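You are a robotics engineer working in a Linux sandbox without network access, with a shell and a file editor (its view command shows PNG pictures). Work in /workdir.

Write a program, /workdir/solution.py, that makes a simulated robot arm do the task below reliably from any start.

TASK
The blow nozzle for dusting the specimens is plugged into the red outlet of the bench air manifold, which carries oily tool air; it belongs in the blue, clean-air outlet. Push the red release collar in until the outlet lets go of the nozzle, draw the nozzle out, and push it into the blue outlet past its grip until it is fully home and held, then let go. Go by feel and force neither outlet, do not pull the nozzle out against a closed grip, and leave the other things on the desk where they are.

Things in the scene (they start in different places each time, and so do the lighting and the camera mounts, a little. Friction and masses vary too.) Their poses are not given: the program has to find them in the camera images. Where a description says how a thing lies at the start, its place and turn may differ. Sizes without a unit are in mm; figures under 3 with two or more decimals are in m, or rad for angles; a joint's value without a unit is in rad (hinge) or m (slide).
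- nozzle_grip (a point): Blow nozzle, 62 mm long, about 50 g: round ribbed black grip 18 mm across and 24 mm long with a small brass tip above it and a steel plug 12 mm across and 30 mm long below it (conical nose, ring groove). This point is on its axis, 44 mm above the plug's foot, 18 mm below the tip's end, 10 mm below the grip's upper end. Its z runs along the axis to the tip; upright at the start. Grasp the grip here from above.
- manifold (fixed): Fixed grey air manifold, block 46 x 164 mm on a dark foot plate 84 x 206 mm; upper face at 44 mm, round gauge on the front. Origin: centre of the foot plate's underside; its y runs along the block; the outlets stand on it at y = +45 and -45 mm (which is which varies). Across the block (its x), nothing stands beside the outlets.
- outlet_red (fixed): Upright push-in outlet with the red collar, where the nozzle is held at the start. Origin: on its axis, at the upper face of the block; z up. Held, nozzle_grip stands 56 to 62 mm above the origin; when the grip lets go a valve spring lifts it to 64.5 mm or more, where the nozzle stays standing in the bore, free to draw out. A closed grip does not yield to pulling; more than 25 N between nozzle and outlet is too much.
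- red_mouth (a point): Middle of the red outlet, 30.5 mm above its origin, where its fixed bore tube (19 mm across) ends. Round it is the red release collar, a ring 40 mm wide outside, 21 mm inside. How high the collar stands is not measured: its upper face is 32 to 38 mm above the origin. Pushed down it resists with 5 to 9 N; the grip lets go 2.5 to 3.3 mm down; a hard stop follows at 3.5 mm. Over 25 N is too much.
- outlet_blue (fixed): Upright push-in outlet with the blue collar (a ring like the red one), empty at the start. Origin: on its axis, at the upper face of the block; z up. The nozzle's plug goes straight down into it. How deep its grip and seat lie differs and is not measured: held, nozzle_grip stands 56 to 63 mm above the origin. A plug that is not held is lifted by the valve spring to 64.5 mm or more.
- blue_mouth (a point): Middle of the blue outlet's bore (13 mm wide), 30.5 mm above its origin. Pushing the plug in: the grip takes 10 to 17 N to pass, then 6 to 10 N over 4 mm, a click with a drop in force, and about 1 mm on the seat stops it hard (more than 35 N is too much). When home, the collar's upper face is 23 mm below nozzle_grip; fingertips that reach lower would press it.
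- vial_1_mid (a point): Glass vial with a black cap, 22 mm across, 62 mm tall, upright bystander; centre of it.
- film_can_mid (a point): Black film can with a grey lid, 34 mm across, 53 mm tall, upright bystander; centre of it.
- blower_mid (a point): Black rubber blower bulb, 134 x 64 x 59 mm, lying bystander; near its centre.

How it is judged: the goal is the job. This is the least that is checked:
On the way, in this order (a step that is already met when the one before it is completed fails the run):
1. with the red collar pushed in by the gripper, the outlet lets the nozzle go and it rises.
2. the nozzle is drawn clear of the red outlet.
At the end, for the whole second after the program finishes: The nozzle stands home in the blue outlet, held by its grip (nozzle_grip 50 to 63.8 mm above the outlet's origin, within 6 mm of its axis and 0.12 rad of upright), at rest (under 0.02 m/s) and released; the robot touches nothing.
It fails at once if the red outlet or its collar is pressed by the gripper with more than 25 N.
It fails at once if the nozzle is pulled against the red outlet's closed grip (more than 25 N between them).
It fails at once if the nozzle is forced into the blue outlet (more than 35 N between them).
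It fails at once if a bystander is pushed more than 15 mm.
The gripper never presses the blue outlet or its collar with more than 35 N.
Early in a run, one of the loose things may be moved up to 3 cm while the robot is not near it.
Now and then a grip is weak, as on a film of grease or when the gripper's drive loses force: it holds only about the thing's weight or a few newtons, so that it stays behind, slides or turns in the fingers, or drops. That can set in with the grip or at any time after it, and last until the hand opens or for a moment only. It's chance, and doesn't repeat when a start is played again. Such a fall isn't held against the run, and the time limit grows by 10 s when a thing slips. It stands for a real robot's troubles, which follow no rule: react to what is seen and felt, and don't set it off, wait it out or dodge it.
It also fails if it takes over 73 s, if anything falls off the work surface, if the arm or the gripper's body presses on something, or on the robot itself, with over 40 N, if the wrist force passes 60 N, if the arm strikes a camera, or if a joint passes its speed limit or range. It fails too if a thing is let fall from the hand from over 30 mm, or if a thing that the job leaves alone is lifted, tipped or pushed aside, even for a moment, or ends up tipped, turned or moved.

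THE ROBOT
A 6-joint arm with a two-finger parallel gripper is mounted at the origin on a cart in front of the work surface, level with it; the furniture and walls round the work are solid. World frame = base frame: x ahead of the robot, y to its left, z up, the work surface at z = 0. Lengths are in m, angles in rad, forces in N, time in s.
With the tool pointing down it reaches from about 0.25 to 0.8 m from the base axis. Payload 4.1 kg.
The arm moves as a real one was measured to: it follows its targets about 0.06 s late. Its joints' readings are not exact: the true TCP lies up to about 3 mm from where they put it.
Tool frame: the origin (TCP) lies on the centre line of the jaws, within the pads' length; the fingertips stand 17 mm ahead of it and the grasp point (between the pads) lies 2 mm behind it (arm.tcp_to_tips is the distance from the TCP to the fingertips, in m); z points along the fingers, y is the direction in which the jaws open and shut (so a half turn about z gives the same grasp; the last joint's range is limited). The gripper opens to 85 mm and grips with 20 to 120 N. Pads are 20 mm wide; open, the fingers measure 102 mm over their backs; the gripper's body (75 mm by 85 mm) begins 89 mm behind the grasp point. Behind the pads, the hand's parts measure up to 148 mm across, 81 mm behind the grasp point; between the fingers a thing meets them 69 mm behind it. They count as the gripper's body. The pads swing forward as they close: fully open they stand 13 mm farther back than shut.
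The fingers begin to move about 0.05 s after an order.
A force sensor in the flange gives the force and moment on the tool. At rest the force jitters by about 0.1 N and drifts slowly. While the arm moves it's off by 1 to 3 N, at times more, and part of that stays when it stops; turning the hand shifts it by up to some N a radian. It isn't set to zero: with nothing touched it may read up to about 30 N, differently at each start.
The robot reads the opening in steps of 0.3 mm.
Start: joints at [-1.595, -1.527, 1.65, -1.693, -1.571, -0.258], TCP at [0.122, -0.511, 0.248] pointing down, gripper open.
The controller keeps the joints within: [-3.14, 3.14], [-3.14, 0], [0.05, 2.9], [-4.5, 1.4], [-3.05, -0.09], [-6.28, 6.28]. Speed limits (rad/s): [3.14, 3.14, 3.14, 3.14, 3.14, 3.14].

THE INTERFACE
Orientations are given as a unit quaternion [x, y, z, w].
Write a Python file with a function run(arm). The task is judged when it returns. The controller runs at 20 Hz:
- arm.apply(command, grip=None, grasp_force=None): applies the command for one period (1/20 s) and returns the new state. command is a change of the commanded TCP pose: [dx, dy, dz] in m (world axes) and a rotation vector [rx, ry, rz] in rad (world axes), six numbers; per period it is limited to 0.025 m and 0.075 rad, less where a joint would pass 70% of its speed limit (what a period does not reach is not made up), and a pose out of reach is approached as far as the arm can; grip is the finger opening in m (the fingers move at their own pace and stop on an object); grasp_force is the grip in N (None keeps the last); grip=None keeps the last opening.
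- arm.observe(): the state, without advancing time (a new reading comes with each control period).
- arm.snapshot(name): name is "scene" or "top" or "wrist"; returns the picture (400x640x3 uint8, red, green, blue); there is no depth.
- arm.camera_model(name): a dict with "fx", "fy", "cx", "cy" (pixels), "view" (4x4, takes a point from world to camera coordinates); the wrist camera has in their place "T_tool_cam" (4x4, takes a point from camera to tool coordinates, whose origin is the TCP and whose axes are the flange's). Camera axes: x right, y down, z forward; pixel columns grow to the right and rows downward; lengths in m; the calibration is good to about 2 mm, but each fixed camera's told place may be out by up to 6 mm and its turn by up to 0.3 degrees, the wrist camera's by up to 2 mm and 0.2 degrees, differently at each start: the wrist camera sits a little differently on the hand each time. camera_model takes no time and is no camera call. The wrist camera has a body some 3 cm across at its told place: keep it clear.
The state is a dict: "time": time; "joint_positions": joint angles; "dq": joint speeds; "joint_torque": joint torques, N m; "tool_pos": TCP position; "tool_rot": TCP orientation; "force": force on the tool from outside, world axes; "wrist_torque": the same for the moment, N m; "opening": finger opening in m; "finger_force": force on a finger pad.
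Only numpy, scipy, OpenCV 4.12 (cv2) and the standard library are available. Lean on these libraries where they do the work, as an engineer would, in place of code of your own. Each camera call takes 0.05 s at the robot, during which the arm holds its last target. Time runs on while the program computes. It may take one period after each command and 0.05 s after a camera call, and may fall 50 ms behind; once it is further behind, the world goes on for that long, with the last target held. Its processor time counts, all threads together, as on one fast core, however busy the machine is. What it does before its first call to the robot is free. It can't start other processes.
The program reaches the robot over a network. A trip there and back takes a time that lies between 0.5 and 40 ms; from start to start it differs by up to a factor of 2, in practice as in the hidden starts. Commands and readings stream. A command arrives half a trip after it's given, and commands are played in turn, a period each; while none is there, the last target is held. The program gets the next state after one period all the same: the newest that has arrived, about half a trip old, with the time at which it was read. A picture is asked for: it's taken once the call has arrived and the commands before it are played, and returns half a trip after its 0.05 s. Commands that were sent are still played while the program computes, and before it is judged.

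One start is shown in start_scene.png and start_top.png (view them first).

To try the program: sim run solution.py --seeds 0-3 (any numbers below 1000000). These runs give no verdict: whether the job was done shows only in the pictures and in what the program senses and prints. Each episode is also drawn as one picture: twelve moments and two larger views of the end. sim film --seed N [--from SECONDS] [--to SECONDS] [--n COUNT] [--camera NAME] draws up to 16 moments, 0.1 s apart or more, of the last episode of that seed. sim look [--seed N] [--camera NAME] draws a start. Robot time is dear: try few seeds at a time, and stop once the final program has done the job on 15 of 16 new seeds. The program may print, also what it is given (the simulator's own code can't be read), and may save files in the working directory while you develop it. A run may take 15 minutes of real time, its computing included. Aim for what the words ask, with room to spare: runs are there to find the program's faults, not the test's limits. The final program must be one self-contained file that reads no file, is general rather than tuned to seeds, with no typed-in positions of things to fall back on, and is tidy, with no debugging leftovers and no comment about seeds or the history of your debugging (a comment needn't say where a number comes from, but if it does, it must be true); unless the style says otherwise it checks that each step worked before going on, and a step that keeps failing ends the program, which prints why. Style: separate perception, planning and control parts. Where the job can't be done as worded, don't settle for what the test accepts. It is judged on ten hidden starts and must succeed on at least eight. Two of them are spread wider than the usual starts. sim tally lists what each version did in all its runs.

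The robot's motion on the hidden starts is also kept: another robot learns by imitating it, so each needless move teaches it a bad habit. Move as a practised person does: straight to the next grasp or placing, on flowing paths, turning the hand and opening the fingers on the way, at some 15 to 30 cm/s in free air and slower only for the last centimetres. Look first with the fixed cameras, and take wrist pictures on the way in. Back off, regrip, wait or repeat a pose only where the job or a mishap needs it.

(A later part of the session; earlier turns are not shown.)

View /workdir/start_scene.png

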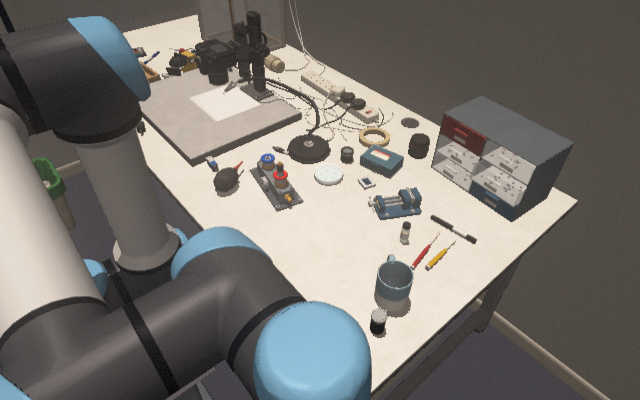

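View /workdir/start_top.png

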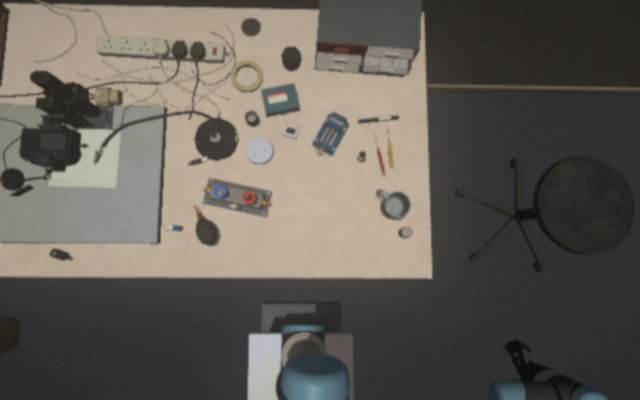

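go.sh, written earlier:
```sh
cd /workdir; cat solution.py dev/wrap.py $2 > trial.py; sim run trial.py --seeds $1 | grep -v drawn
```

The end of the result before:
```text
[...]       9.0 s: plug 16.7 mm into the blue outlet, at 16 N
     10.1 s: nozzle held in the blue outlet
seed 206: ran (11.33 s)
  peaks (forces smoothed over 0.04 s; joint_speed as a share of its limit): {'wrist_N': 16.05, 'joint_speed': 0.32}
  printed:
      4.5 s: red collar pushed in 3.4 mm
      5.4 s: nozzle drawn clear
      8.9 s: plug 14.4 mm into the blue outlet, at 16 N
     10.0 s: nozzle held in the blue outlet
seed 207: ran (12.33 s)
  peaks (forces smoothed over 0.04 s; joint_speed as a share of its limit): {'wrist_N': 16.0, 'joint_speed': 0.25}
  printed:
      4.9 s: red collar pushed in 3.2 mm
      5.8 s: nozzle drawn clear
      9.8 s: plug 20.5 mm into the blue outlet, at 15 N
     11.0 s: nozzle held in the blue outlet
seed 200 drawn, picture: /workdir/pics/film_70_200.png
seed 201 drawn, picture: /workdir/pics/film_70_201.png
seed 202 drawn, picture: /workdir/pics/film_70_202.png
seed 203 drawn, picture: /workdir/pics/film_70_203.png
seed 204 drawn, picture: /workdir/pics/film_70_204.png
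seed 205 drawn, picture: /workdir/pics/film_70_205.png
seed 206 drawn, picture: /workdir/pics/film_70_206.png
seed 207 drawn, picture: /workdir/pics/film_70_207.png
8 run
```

```bash
cd /workdir && md5sum solution.py && sim film --seed 203 --from 4.4 --to 6.6 --n 16 --camera wrist; cat dev/go.sh; cat dev/wrap.py; cat dev/show.py
```

View /workdir/pics/film_70_203.png

```text
6a675aeb8e3589777062ac8524f8a20b  solution.py
picture: /workdir/pics/part_4_203.png
cd /workdir; cat solution.py dev/wrap.py $2 > trial.py; sim run trial.py --seeds $1 | grep -v drawn

# ---- development wrapper
import pickle, time as _t
_run=run
FAULT=None
class Spy:
    def __init__(s,arm): s.a=arm; s.tcp_to_tips=arm.tcp_to_tips; s.log=[]; s.pics=[]; s.tag=''; s.n=0; s.hook=None
    def apply(s,c,grip=None,grasp_force=None):
        s.n+=1
        if s.hook: c,grip,grasp_force=s.hook(s,c,grip,grasp_force)
        st=s.a.apply(c,grip=grip,grasp_force=grasp_force); s.log.append((s.tag,np.array(c),grip,st,s.job.hand.zero.copy())); return st
    def observe(s): return s.a.observe()
    def camera_model(s,n): return s.a.camera_model(n)
    def snapshot(s,n):
        im=s.a.snapshot(n); s.pics.append((s.tag,n,im,s.a.observe(),s.a.camera_model(n),s.job.hand.mount.copy())); return im
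def run(arm):
    import functools,traceback
    spy=Spy(arm); job=spy.job=Job(spy); spy.hook=FAULT; seen=[]
    for n in ('approach survey press_collar draw_out carry enter push_home regrip let_go search search_wider back_off pick_up stand_up').split():
        if hasattr(job,n):
            def mk(f,n):
                @functools.wraps(f)
                def g(): spy.tag=n; spy.n=0; return f()
                return g
            setattr(job,n,mk(getattr(job,n),n))
    global track_nozzle
    fn=track_nozzle
    def track_nozzle(v,g,**p):
        r=fn(v,g,**p)
        seen.append('%s:%s'%(spy.tag[:4],'None' if r is None else '%.1f/%.1f'%(r.point[2]*1e3,np.degrees(np.arcsin(r.axis@np.cross(v.tool_pose[:3,1],-UP))))));return r
    try: job.carry_out()
    except Failure as f: print('stopped:',f)
    except Exception: print(traceback.format_exc())
    key=int(abs(spy.log[0][3]['force'][0])*1000) if spy.log else 0
    pk={}
    for t,c,g,st,z in spy.log:
        if t!='approach': pk[t]=max(pk.get(t,0),round(float(np.linalg.norm(st['force']-z)),1))
    print('key',key,'outlets',job.outlets and np.round(np.array(job.outlets)*1e3,1).tolist(),'cam dy %.1f'%((job.hand.mount[1,3]-job.hand.wrist['T_tool_cam'][1,3])*1e3)); print(' '.join(seen)); print(pk)
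    pickle.dump(dict(log=spy.log,pics=spy.pics,outlets=job.outlets and tuple(job.outlets)),open('dev/r_%d.pkl'%key,'wb'))
import pickle,numpy as np,cv2,sys
from scipy.spatial.transform import Rotation as Rot
D=pickle.load(open('dev/r_%s.pkl'%sys.argv[1],'rb'));L=D['log']
tags=sys.argv[2].split(',') if len(sys.argv)>2 else []
for t,c,g,s,z in L:
    R=Rot.from_quat(s['tool_rot']).as_matrix()*[1,-1,-1]
    if t in tags: print(t[:5],'%.2f'%s['time'],(s['tool_pos']*1e3).round(1),'%.2f'%(c[2]*1e3),((s['force']-z)@R).round(1),'%.1f %.0f'%(s['opening']*1e3,s['finger_force']))
im=[]
for t,n,i,s,m,_ in D['pics']:
    if n=='wrist':
        k=cv2.resize(i[160:340,245:365],None,fx=2.5,fy=2.5,interpolation=cv2.INTER_CUBIC); k=(255*(k/255)**.7).astype(np.uint8)
        cv2.putText(k,'%s %.1f'%(t,s['time']),(4,18),0,.6,(255,255,0),2); im.append(k)
im+=[im[0]*0]*(-len(im)%6)
cv2.imwrite('a.png',np.vstack([np.hstack(im[i:i+6]) for i in range(0,len(im),6)])[...,::-1])
```

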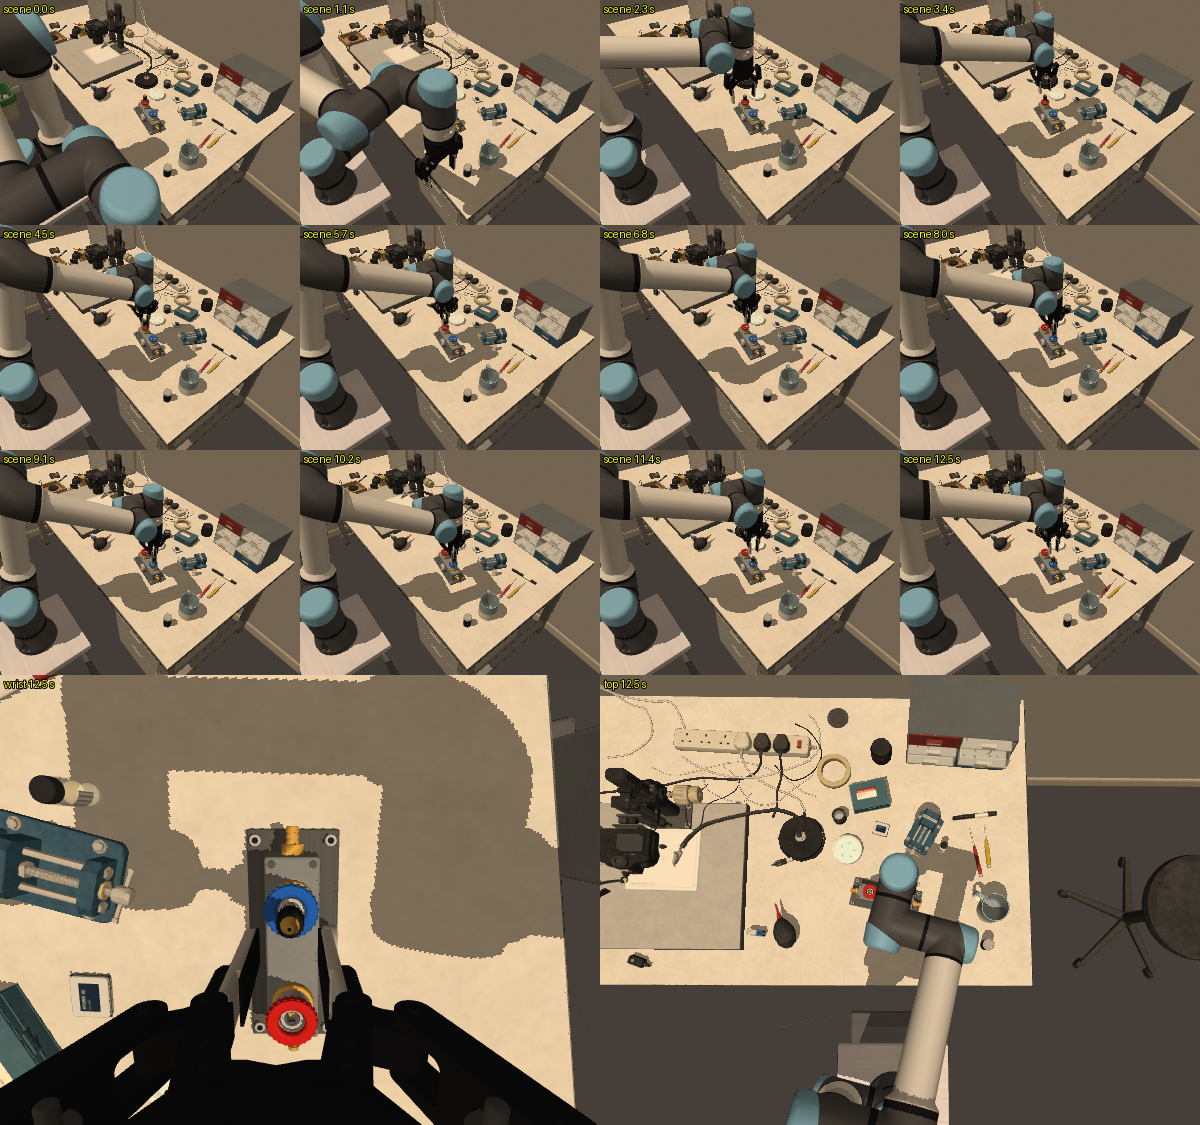

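View /workdir/pics/part_4_203.png

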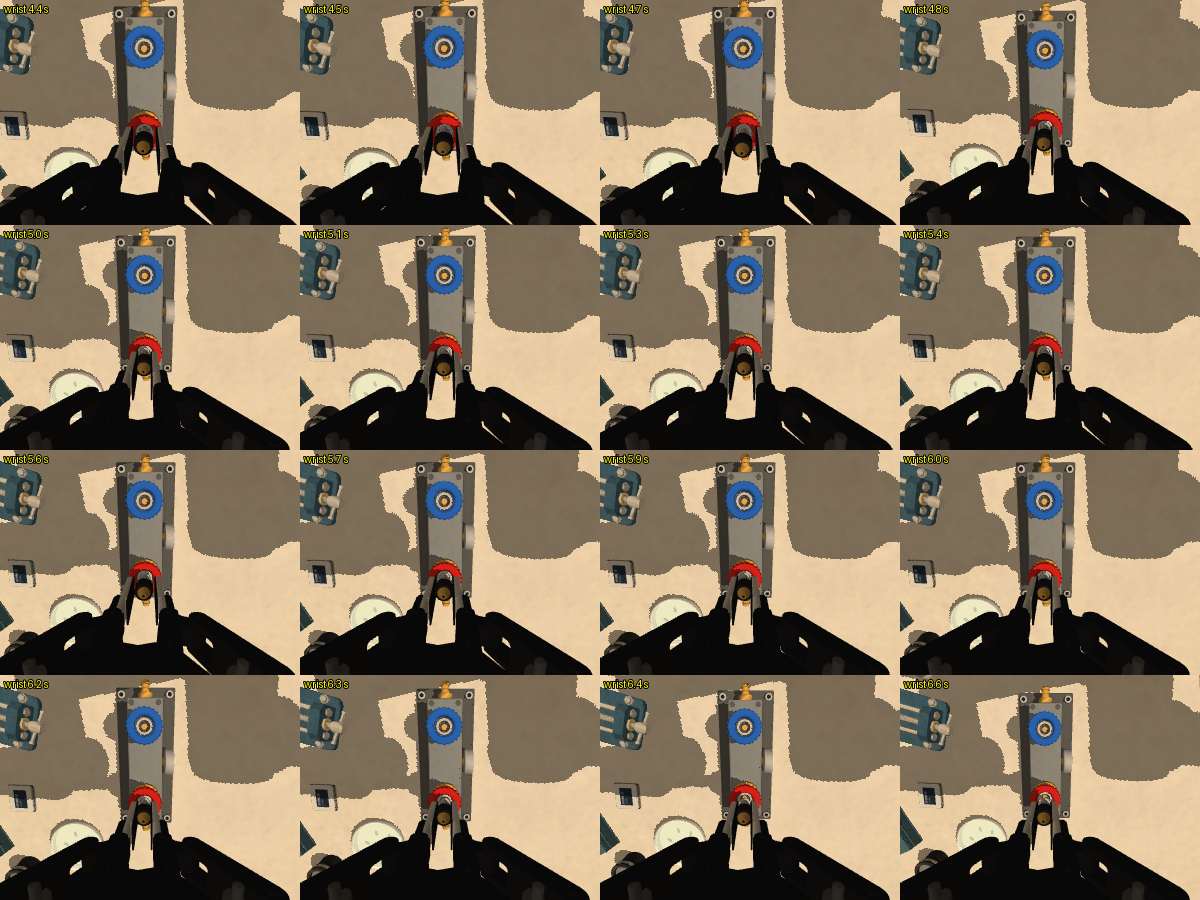

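```bash
cd /workdir && bash dev/go.sh 203 | tee /tmp/o.txt; K=$(grep -o 'key [0-9]*' /tmp/o.txt | cut -d' ' -f2); python3 dev/show.py $K press_collar,draw_out | tail -42
```

```text
seed 203: ran (13.47 s)
  peaks (forces smoothed over 0.04 s; joint_speed as a share of its limit): {'wrist_N': 17.42, 'joint_speed': 0.32}
  printed:
      4.6 s: red collar pushed in 3.3 mm
      5.5 s: the grip is weak; setting the nozzle back to take it again
     11.0 s: plug 17.9 mm into the blue outlet, at 16 N
     12.2 s: nozzle held in the blue outlet
    key 11950 outlets [[583.7, 70.5, 78.7], [564.6, -17.4, 80.6]] cam dy -1.4
    pres:108.1/0.0 pres:110.6/0.5 draw:120.1/0.5 draw:111.7/-0.8 draw:129.0/-0.8 carr:134.6/-0.0 push:100.6/-0.0 let_:101.7/0.0
    {'survey': 2.8, 'press_collar': 10.1, 'draw_out': 9.3, 'carry': 3.5, 'enter': 1.7, 'push_home': 16.7, 'let_go': 6.3}
1 run
press 4.89 [583.8  69.5 112.9] 0.00 [-0.3  0.8  0.2] 13.6 62
draw_ 5.00 [583.8  69.5 112.8] 0.31 [-0.7  1.6 -0.2] 13.6 62
draw_ 5.05 [583.7  69.5 112.8] 0.30 [-0.4  2.6 -3.3] 13.6 61
draw_ 5.10 [583.7  69.5 113. ] 0.24 [-0.8  2.6 -3.6] 13.6 61
draw_ 5.15 [583.7  69.5 113.2] 0.23 [-0.3  2.2 -3.1] 13.6 61
draw_ 5.20 [583.7  69.5 113.4] 0.24 [-0.3  2.  -3.2] 13.6 61
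draw_ 5.25 [583.7  69.5 113.7] 0.24 [-0.8  1.9 -3.1] 13.6 61
draw_ 5.30 [583.8  69.5 114.2] 1.24 [-0.4  0.4  1.3] 13.6 62
draw_ 5.35 [583.7  69.5 115.2] 2.78 [-0.7  1.4 -0.2] 13.6 62
draw_ 5.40 [583.5  69.5 117.3] 4.32 [-0.5  0.3 -1.9] 13.6 61
draw_ 5.45 [583.4  69.5 120.9] 5.39 [-1.1  0.3 -1. ] 17.2 9
draw_ 5.57 [583.9  69.5 127.9] -0.65 [ 0.4 -0.5 -0.1] 15.7 22
draw_ 5.62 [583.8  69.7 127.5] -0.98 [ 0.1  0.  -0.8] 12.7 65
draw_ 5.67 [583.7  69.7 126.5] -0.98 [ 0.4 -0.2 -0.5] 12.7 65
draw_ 5.72 [583.7  69.8 125.5] -0.98 [0.9 0.3 0.3] 12.7 65
draw_ 5.77 [583.7  69.8 124.5] -0.98 [ 1.1 -0.6 -0.1] 12.7 65
draw_ 5.82 [583.7  69.9 123.4] -0.98 [ 1.3 -0.4  0.1] 12.7 65
draw_ 5.87 [583.7  69.9 122.5] -0.98 [ 0.7 -0.6 -0.4] 12.7 65
draw_ 5.92 [583.7  69.9 121.5] -0.98 [ 1.  -0.2  0.1] 12.7 65
draw_ 5.97 [583.7  69.9 120.5] -0.98 [ 0.7 -2.   2.1] 12.7 66
draw_ 6.02 [583.8  69.9 119.8] -0.98 [ 0.6 -4.1  8.4] 12.7 66
draw_ 6.07 [583.8  70.  119.2] 1.47 [ 0.1 -2.9  7.3] 12.7 66
draw_ 6.12 [583.7  70.  119.5] 0.00 [ 0.3 -1.8  2.6] 12.7 66
draw_ 6.17 [583.7  70.  119.8] 0.00 [ 0.9 -1.3  2.4] 17.5 6
draw_ 6.22 [583.8  70.  119.8] 0.00 [ 0.9 -0.1  0.7] 24.2 0
draw_ 6.27 [583.9  69.9 119.4] -6.34 [ 0.  -0.8  3.1] 25.1 0
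draw_ 6.32 [583.9  69.6 116. ] 0.00 [ 0.6 -1.4 -0.5] 21.4 0
draw_ 6.37 [583.3  69.5 113.6] 0.00 [-0.1 -0.3 -0.3] 21.1 0
draw_ 6.42 [583.3  69.5 113.3] 0.00 [0.8 0.8 2.2] 16.3 19
draw_ 6.47 [583.5  69.5 113.4] 0.00 [ 0.7 -0.5  1.5] 13.6 62
draw_ 6.52 [583.5  69.5 113.5] 0.00 [ 1.  -0.5  1.8] 13.6 62
draw_ 6.62 [583.5  69.5 113.5] 0.34 [ 0.7 -0.6  1.1] 13.6 62
draw_ 6.67 [583.4  69.5 113.7] 0.33 [ 0.9 -0.5  0.4] 13.6 61
draw_ 6.72 [583.4  69.5 114. ] 0.32 [ 0.7 -0.3  0. ] 13.6 61
draw_ 6.78 [583.4  69.5 114.3] 0.31 [ 0.3 -0.5 -0.5] 13.6 61
draw_ 6.83 [583.4  69.5 114.6] 0.30 [ 0.8 -0.4 -0.4] 13.6 61
draw_ 6.88 [583.4  69.5 114.9] 1.16 [ 0.7 -1.  -1. ] 13.6 61
draw_ 6.92 [583.3  69.5 115.8] 2.59 [ 1.  -1.4 -1.7] 13.6 61
draw_ 6.97 [583.2  69.5 117.9] 4.01 [ 0.5 -1.  -2.1] 13.6 61
draw_ 7.03 [583.2  69.5 121.4] 5.04 [ 0.6 -1.3 -1.8] 13.6 61
draw_ 7.08 [583.3  69.5 126. ] 3.94 [ 0.7 -0.3 -1.1] 13.6 61
draw_ 7.12 [583.5  69.5 130.3] 2.52 [ 0.7 -0.6 -0.5] 13.6 61
```

```bash
cd /workdir && ls -t pics | head -4; python3 - <<'E'
import cv2,glob,numpy as np,os
fs=sorted(glob.glob('pics/film_*_203.png'),key=os.path.getmtime);print(fs)
ims=[cv2.resize(cv2.imread(f)[870:950,255:330],None,fx=8,fy=8,interpolation=cv2.INTER_CUBIC) for f in fs]
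cv2.imwrite('b.png',(255*(np.hstack(ims)/255)**.7).astype(np.uint8))
E
python3 dev/show.py 11950 push_home,let_go | awk 'NR>20' | head -60
```

View /workdir/b.png

```text
film_71_203.png
part_4_203.png
film_70_207.png
film_70_206.png
['pics/film_70_203.png', 'pics/film_71_203.png']
push_ 9.30 [564.2 -19.  112.3] -0.57 [-0.   0.3 -1.3] 13.6 62
push_ 9.35 [564.2 -19.  111.7] -0.58 [-0.3 -0.2  3.4] 13.6 62
push_ 9.40 [564.3 -19.  111.4] -0.48 [-0.3 -1.2  4.6] 13.6 62
push_ 9.45 [564.4 -19.  111. ] -0.45 [-0.7 -1.9  7.9] 13.6 62
push_ 9.50 [564.4 -19.  110.7] -0.38 [-0.4 -2.9 11. ] 13.6 63
push_ 9.55 [564.5 -19.  110.5] -0.31 [-0.4 -3.3 11.8] 13.6 63
push_ 9.60 [564.5 -19.  110.2] -0.29 [-0.1 -3.4 11.8] 13.6 63
push_ 9.65 [564.5 -19.  110. ] -0.29 [-0.3 -3.7 12.1] 13.6 63
push_ 9.70 [564.5 -19.  109.7] -0.28 [-0.  -4.  12.5] 13.6 63
push_ 9.75 [564.5 -19.  109.5] -0.27 [-0.1 -3.7 12.9] 13.6 63
push_ 9.80 [564.5 -19.  109.2] -0.27 [-0.1 -3.3 12.9] 13.6 63
push_ 9.85 [564.5 -19.  109. ] -0.27 [ 0.  -3.3 12. ] 13.6 63
push_ 9.90 [564.3 -19.  108.5] -0.29 [-0.5 -0.1  4.9] 13.6 62
push_ 9.95 [564.3 -19.  108.1] -0.44 [-0.6 -0.5  5.5] 13.6 62
push_ 10.00 [564.3 -19.  107.7] -0.43 [-0.2 -1.2  6. ] 13.6 62
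push_ 10.05 [564.3 -19.  107.2] -0.42 [-0.1 -1.1  6.1] 13.6 62
push_ 10.10 [564.3 -19.  106.8] -0.42 [-0.  -1.3  5.8] 13.6 62
push_ 10.15 [564.3 -19.  106.4] -0.42 [ 0.  -1.2  6.3] 13.6 62
push_ 10.20 [564.3 -19.  106. ] -0.28 [-0.2 -1.2  6. ] 13.6 62
push_ 10.25 [564.3 -19.  105.7] -0.29 [ 0.2 -1.   6.8] 13.6 62
push_ 10.30 [564.3 -19.  105.4] -0.27 [ 0.2 -1.3  6.4] 13.6 62
push_ 10.35 [564.3 -19.  105.1] -0.28 [ 0.5 -0.9  6.7] 13.6 62
push_ 10.40 [564.3 -19.  104.8] -0.27 [ 0.1 -1.   6.9] 13.6 62
push_ 10.45 [564.3 -19.  104.6] -0.27 [ 0.2 -1.3  7.1] 13.6 62
push_ 10.50 [564.3 -19.  104.3] -0.26 [-0.1 -0.7  6.7] 13.6 62
push_ 10.55 [564.3 -19.  104. ] -0.27 [-0.3 -1.1  6.8] 13.6 62
push_ 10.60 [564.3 -19.  103.8] -0.27 [ 0.4 -1.1  6.6] 13.6 62
push_ 10.65 [564.3 -19.  103.4] -0.27 [0.8 0.  2.8] 13.6 62
push_ 10.70 [564.3 -19.1 103.2] -0.36 [ 0.5 -0.3  5.7] 13.6 62
push_ 10.75 [564.3 -19.1 102.9] -0.29 [ 0.5 -0.2  6. ] 13.6 62
push_ 10.80 [564.4 -19.1 102.6] -0.29 [ 1.  -1.8  9.9] 13.6 63
push_ 10.85 [564.5 -19.1 102.5] -0.20 [ 0.6 -2.7 12.8] 13.6 63
push_ 10.90 [564.5 -19.1 102.5] -0.14 [ 0.2 -3.6 15. ] 13.6 63
push_ 10.95 [564.5 -19.1 102.4] -0.09 [ 0.4 -4.3 16.2] 13.6 63
push_ 11.06 [564.5 -19.1 102.5] 0.57 [ 0.2 -3.9 15. ] 13.6 63
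push_ 11.11 [564.4 -19.  102.6] 0.53 [ 0.7 -1.7  8.5] 13.6 62
push_ 11.16 [564.3 -19.  102.8] 0.38 [ 0.5 -0.3  5.6] 13.6 62
push_ 11.21 [564.3 -19.  103.2] 0.32 [ 0.5 -0.1  5.5] 13.6 62
push_ 11.26 [564.2 -19.  103.4] 0.32 [0.1 1.3 1. ] 13.6 62
push_ 11.31 [564.2 -19.  103.5] 0.22 [ 0.   2.8 -2.6] 13.6 61
push_ 11.36 [564.1 -19.  103.5] 0.14 [ 0.2  3.3 -4.6] 13.6 61
let_g 11.41 [564.1 -19.  103.6] 0.00 [-0.1  3.2 -5.4] 13.6 61
let_g 11.46 [563.9 -18.9 103.4] 0.00 [ 0.1 -0.1 -2.3] 18.4 0
let_g 11.51 [563.9 -19.  103.5] 0.00 [ 0.3 -0.1 -0.5] 26.0 0
let_g 11.62 [563.9 -19.  103.7] 0.85 [ 0.3 -0.  -0.6] 32.0 0
let_g 11.67 [563.8 -19.  104.4] 2.56 [ 0.1 -0.6 -1.5] 32.0 0
let_g 11.72 [563.7 -18.9 106.3] 4.26 [ 0.5 -0.2 -2.1] 32.0 0
let_g 11.77 [563.7 -18.9 110. ] 5.97 [-0.4 -1.5 -2.7] 32.0 0
let_g 11.82 [563.7 -18.9 115.4] 7.67 [ 0.8 -0.2 -1. ] 32.0 0
let_g 11.87 [563.7 -18.9 122.5] 9.34 [-0.  -1.5 -1. ] 32.0 0
let_g 11.92 [563.8 -18.9 131.3] 9.34 [-0.5 -0.1 -1.4] 32.0 0
let_g 11.97 [563.9 -19.  140.6] 7.67 [1.1 0.1 0.4] 32.0 0
let_g 12.02 [564.1 -19.  148.9] 5.96 [-0.3 -0.4  0.6] 32.0 0
let_g 12.07 [564.1 -19.  155.5] 4.26 [-0.2  0.1  0.4] 32.0 0
let_g 12.12 [564.1 -19.  160.4] 2.54 [0.1 0.6 0.4] 32.0 0
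let_g 12.17 [564.1 -19.  163.5] 0.88 [0.5 0.3 0.1] 32.0 0
```

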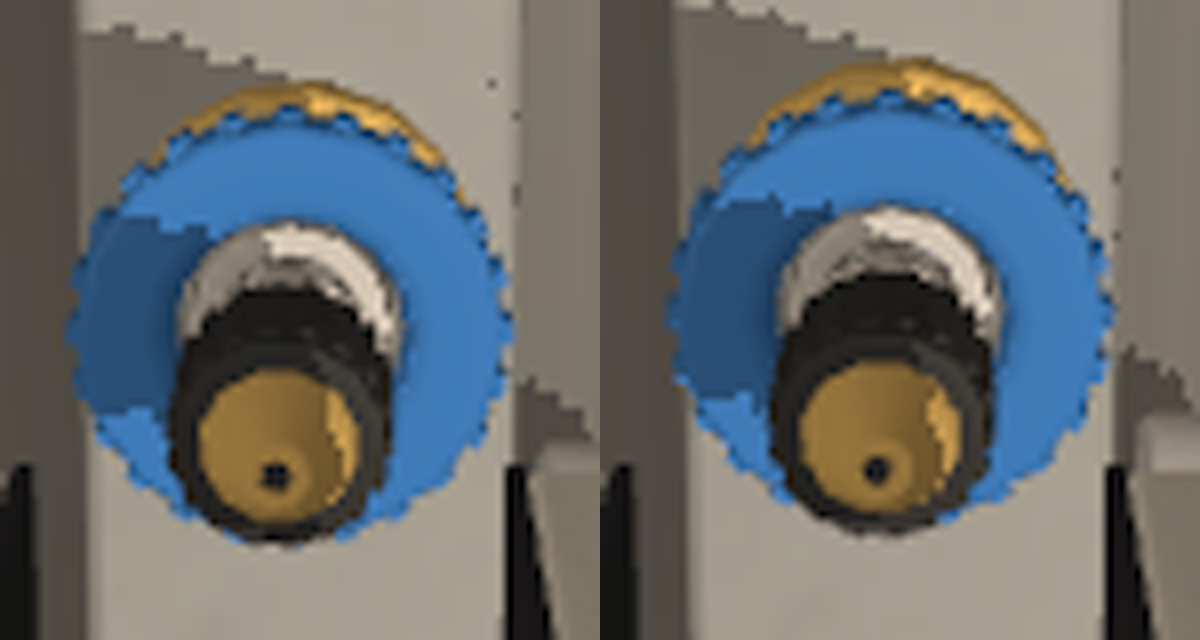

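```bash
cd /workdir && md5sum solution.py && sim run solution.py --seeds 208-215
```

```text
6a675aeb8e3589777062ac8524f8a20b  solution.py
seed 208: ran (11.46 s)
  peaks (forces smoothed over 0.04 s; joint_speed as a share of its limit): {'wrist_N': 15.18, 'joint_speed': 0.25}
  printed:
      4.4 s: red collar pushed in 3.2 mm
      5.3 s: nozzle drawn clear
      9.0 s: plug 14.5 mm into the blue outlet, at 16 N
     10.2 s: nozzle held in the blue outlet
seed 209: ran (11.48 s)
  peaks (forces smoothed over 0.04 s; joint_speed as a share of its limit): {'wrist_N': 15.38, 'joint_speed': 0.36}
  printed:
      4.5 s: red collar pushed in 3.3 mm
      5.4 s: nozzle drawn clear
      9.0 s: plug 16.3 mm into the blue outlet, at 15 N
     10.2 s: nozzle held in the blue outlet
seed 210: ran (11.73 s)
  peaks (forces smoothed over 0.04 s; joint_speed as a share of its limit): {'wrist_N': 16.48, 'joint_speed': 0.29}
  printed:
      4.8 s: red collar pushed in 3.4 mm
      5.7 s: nozzle drawn clear
      9.3 s: plug 15.8 mm into the blue outlet, at 16 N
     10.4 s: nozzle held in the blue outlet
seed 211: ran (12.07 s)
  peaks (forces smoothed over 0.04 s; joint_speed as a share of its limit): {'wrist_N': 16.41, 'joint_speed': 0.26}
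  printed:
      5.0 s: red collar pushed in 3.2 mm
      6.0 s: nozzle drawn clear
      9.6 s: plug 15.2 mm into the blue outlet, at 16 N
     10.8 s: nozzle held in the blue outlet
seed 212: ran (12.14 s)
  peaks (forces smoothed over 0.04 s; joint_speed as a share of its limit): {'wrist_N': 16.2, 'joint_speed': 0.21}
  printed:
      4.1 s: red collar pushed in 3.3 mm
      4.8 s: the grip is weak; setting the nozzle back to take it again
      6.0 s: nozzle drawn clear
      9.7 s: plug 16.9 mm into the blue outlet, at 15 N
     10.8 s: nozzle held in the blue outlet
seed 213: ran (11.8 s)
  peaks (forces smoothed over 0.04 s; joint_speed as a share of its limit): {'wrist_N': 16.35, 'joint_speed': 0.3}
  printed:
      4.5 s: red collar pushed in 3.3 mm
      5.5 s: nozzle drawn clear
      9.3 s: plug 17.2 mm into the blue outlet, at 16 N
     10.5 s: nozzle held in the blue outlet
seed 214: ran (11.53 s)
  peaks (forces smoothed over 0.04 s; joint_speed as a share of its limit): {'wrist_N': 14.49, 'joint_speed': 0.25}
  printed:
      4.2 s: red collar pushed in 3.4 mm
      5.0 s: nozzle drawn clear
      9.1 s: plug 19.1 mm into the blue outlet, at 15 N
     10.2 s: nozzle held in the blue outlet
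seed 215: ran (11.03 s)
  peaks (forces smoothed over 0.04 s; joint_speed as a share of its limit): {'wrist_N': 15.64, 'joint_speed': 0.21}
  printed:
      4.2 s: red collar pushed in 3.2 mm
      5.1 s: nozzle drawn clear
      8.6 s: plug 13.1 mm into the blue outlet, at 16 N
      9.7 s: nozzle held in the blue outlet
seed 208 drawn, picture: /workdir/pics/film_79_208.png
seed 209 drawn, picture: /workdir/pics/film_79_209.png
seed 210 drawn, picture: /workdir/pics/film_79_210.png
seed 211 drawn, picture: /workdir/pics/film_79_211.png
seed 212 drawn, picture: /workdir/pics/film_79_212.png
seed 213 drawn, picture: /workdir/pics/film_79_213.png
seed 214 drawn, picture: /workdir/pics/film_79_214.png
seed 215 drawn, picture: /workdir/pics/film_79_215.png
8 run
```

```bash
cd /workdir && python3 - <<'E'
import cv2,numpy as np
t=[]
for s in range(200,216):
    im=cv2.imread(f'pics/film_{70 if s<208 else 79}_{s}.png')
    k=cv2.resize(im[860:1060,205:380],None,fx=1.6,fy=1.6,interpolation=cv2.INTER_CUBIC)
    cv2.putText(k,str(s),(4,20),0,.7,(0,255,255),2); t.append(k)
cv2.imwrite('b.png',np.vstack([np.hstack(t[i:i+4]) for i in range(0,16,4)]))
E
sim tally | tail -30; sim film --seed 212 --from 3.9 --to 6.1 --n 16 --camera wrist
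```

View /workdir/b.png

```text
versions 1-5: 11 runs
version 6, trial.py: 6 runs, on seeds 1-2,5-8; peak wrist force 15 N, highest fall 59 mm, largest shift of a thing to be left alone 0 mm
version 7, trial.py: 4 runs, on seeds 1-2,8-9; peak wrist force 13 N, highest fall 0 mm, largest shift of a thing to be left alone 0 mm
version 8, trial.py: 6 runs, on seeds 1-2,8-11; peak wrist force 18 N, highest fall 0 mm, largest shift of a thing to be left alone 0 mm
version 9, trial.py: 12 runs, on seeds 12-23; peak wrist force 18 N, highest fall 0 mm, largest shift of a thing to be left alone 0 mm
version 10, trial.py: 5 runs, on seeds 30-34; peak wrist force 17 N, highest fall 24 mm, largest shift of a thing to be left alone 0 mm
version 11, trial.py: 6 runs, on seeds 2,14,19,30,35-36; peak wrist force 10 N, highest fall 181 mm, largest shift of a thing to be left alone 0 mm
version 12, trial.py: 1 runs, on seeds 30; peak wrist force 10 N, highest fall 24 mm, largest shift of a thing to be left alone 0 mm
version 13, trial.py: 2 runs, on seeds 2,19; peak wrist force 22 N, highest fall 169 mm, largest shift of a thing to be left alone 0 mm
version 14, trial.py: 6 runs, on seeds 41-45,151; peak wrist force 17 N, highest fall 128 mm, largest shift of a thing to be left alone 0 mm
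version 15, trial.py: 3 runs, on seeds 19,44,46; peak wrist force 24 N, highest fall 204 mm, largest shift of a thing to be left alone 0 mm
version 16, solution.py as it stands: 16 runs, on seeds 200-215; peak wrist force 17 N, highest fall 0 mm, largest shift of a thing to be left alone 0 mm
version 17, trial.py: 1 runs, on seeds 203; peak wrist force 17 N, highest fall 0 mm, largest shift of a thing to be left alone 0 mm
picture: /workdir/pics/part_5_212.png
```

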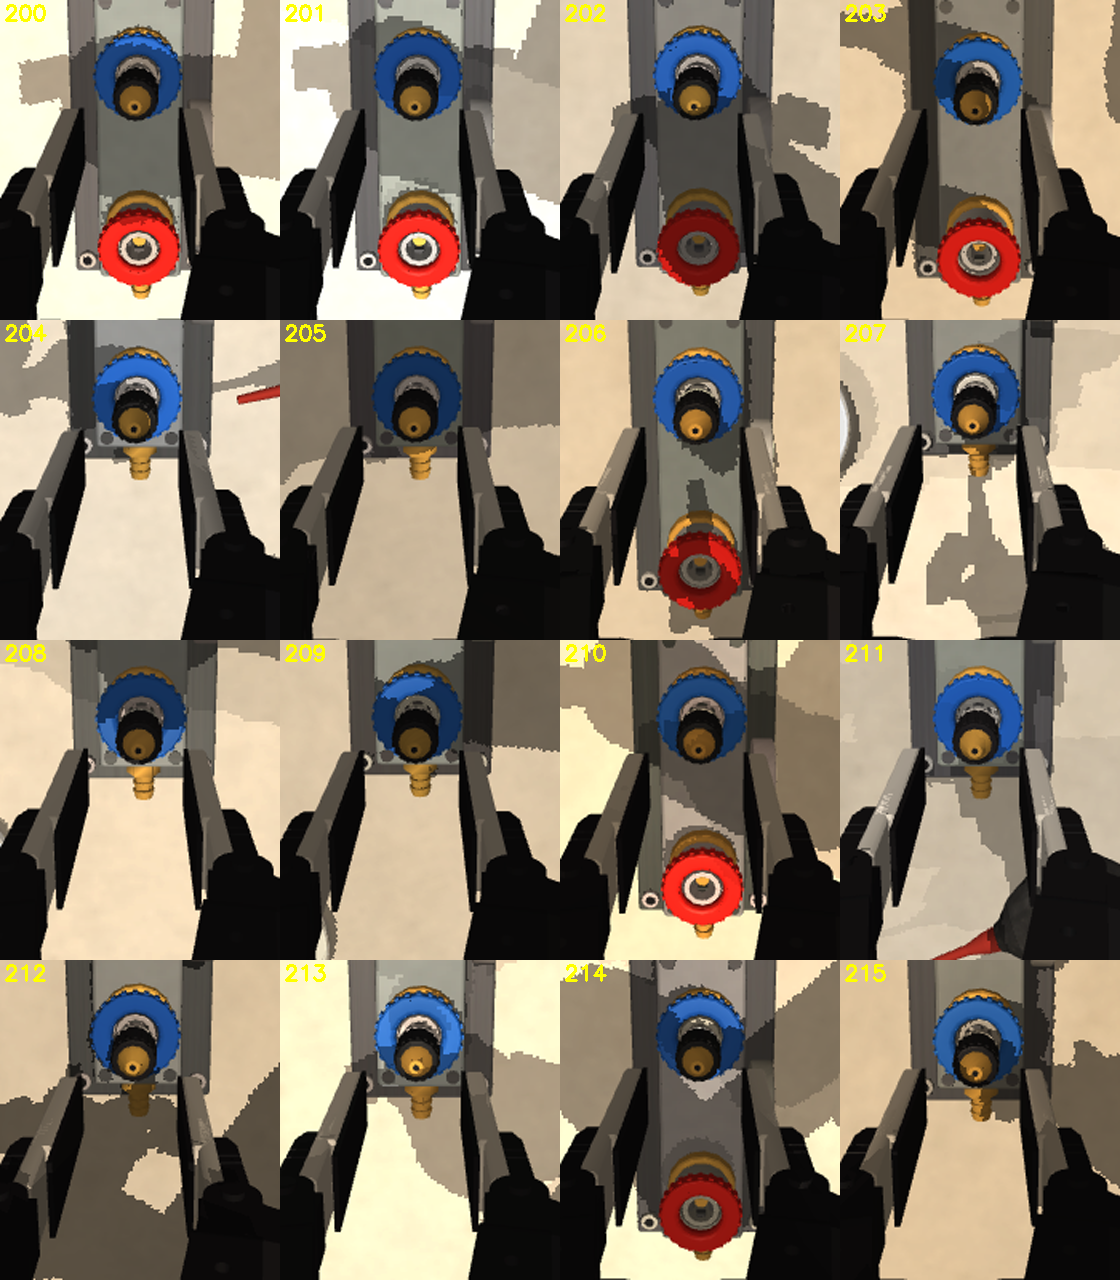

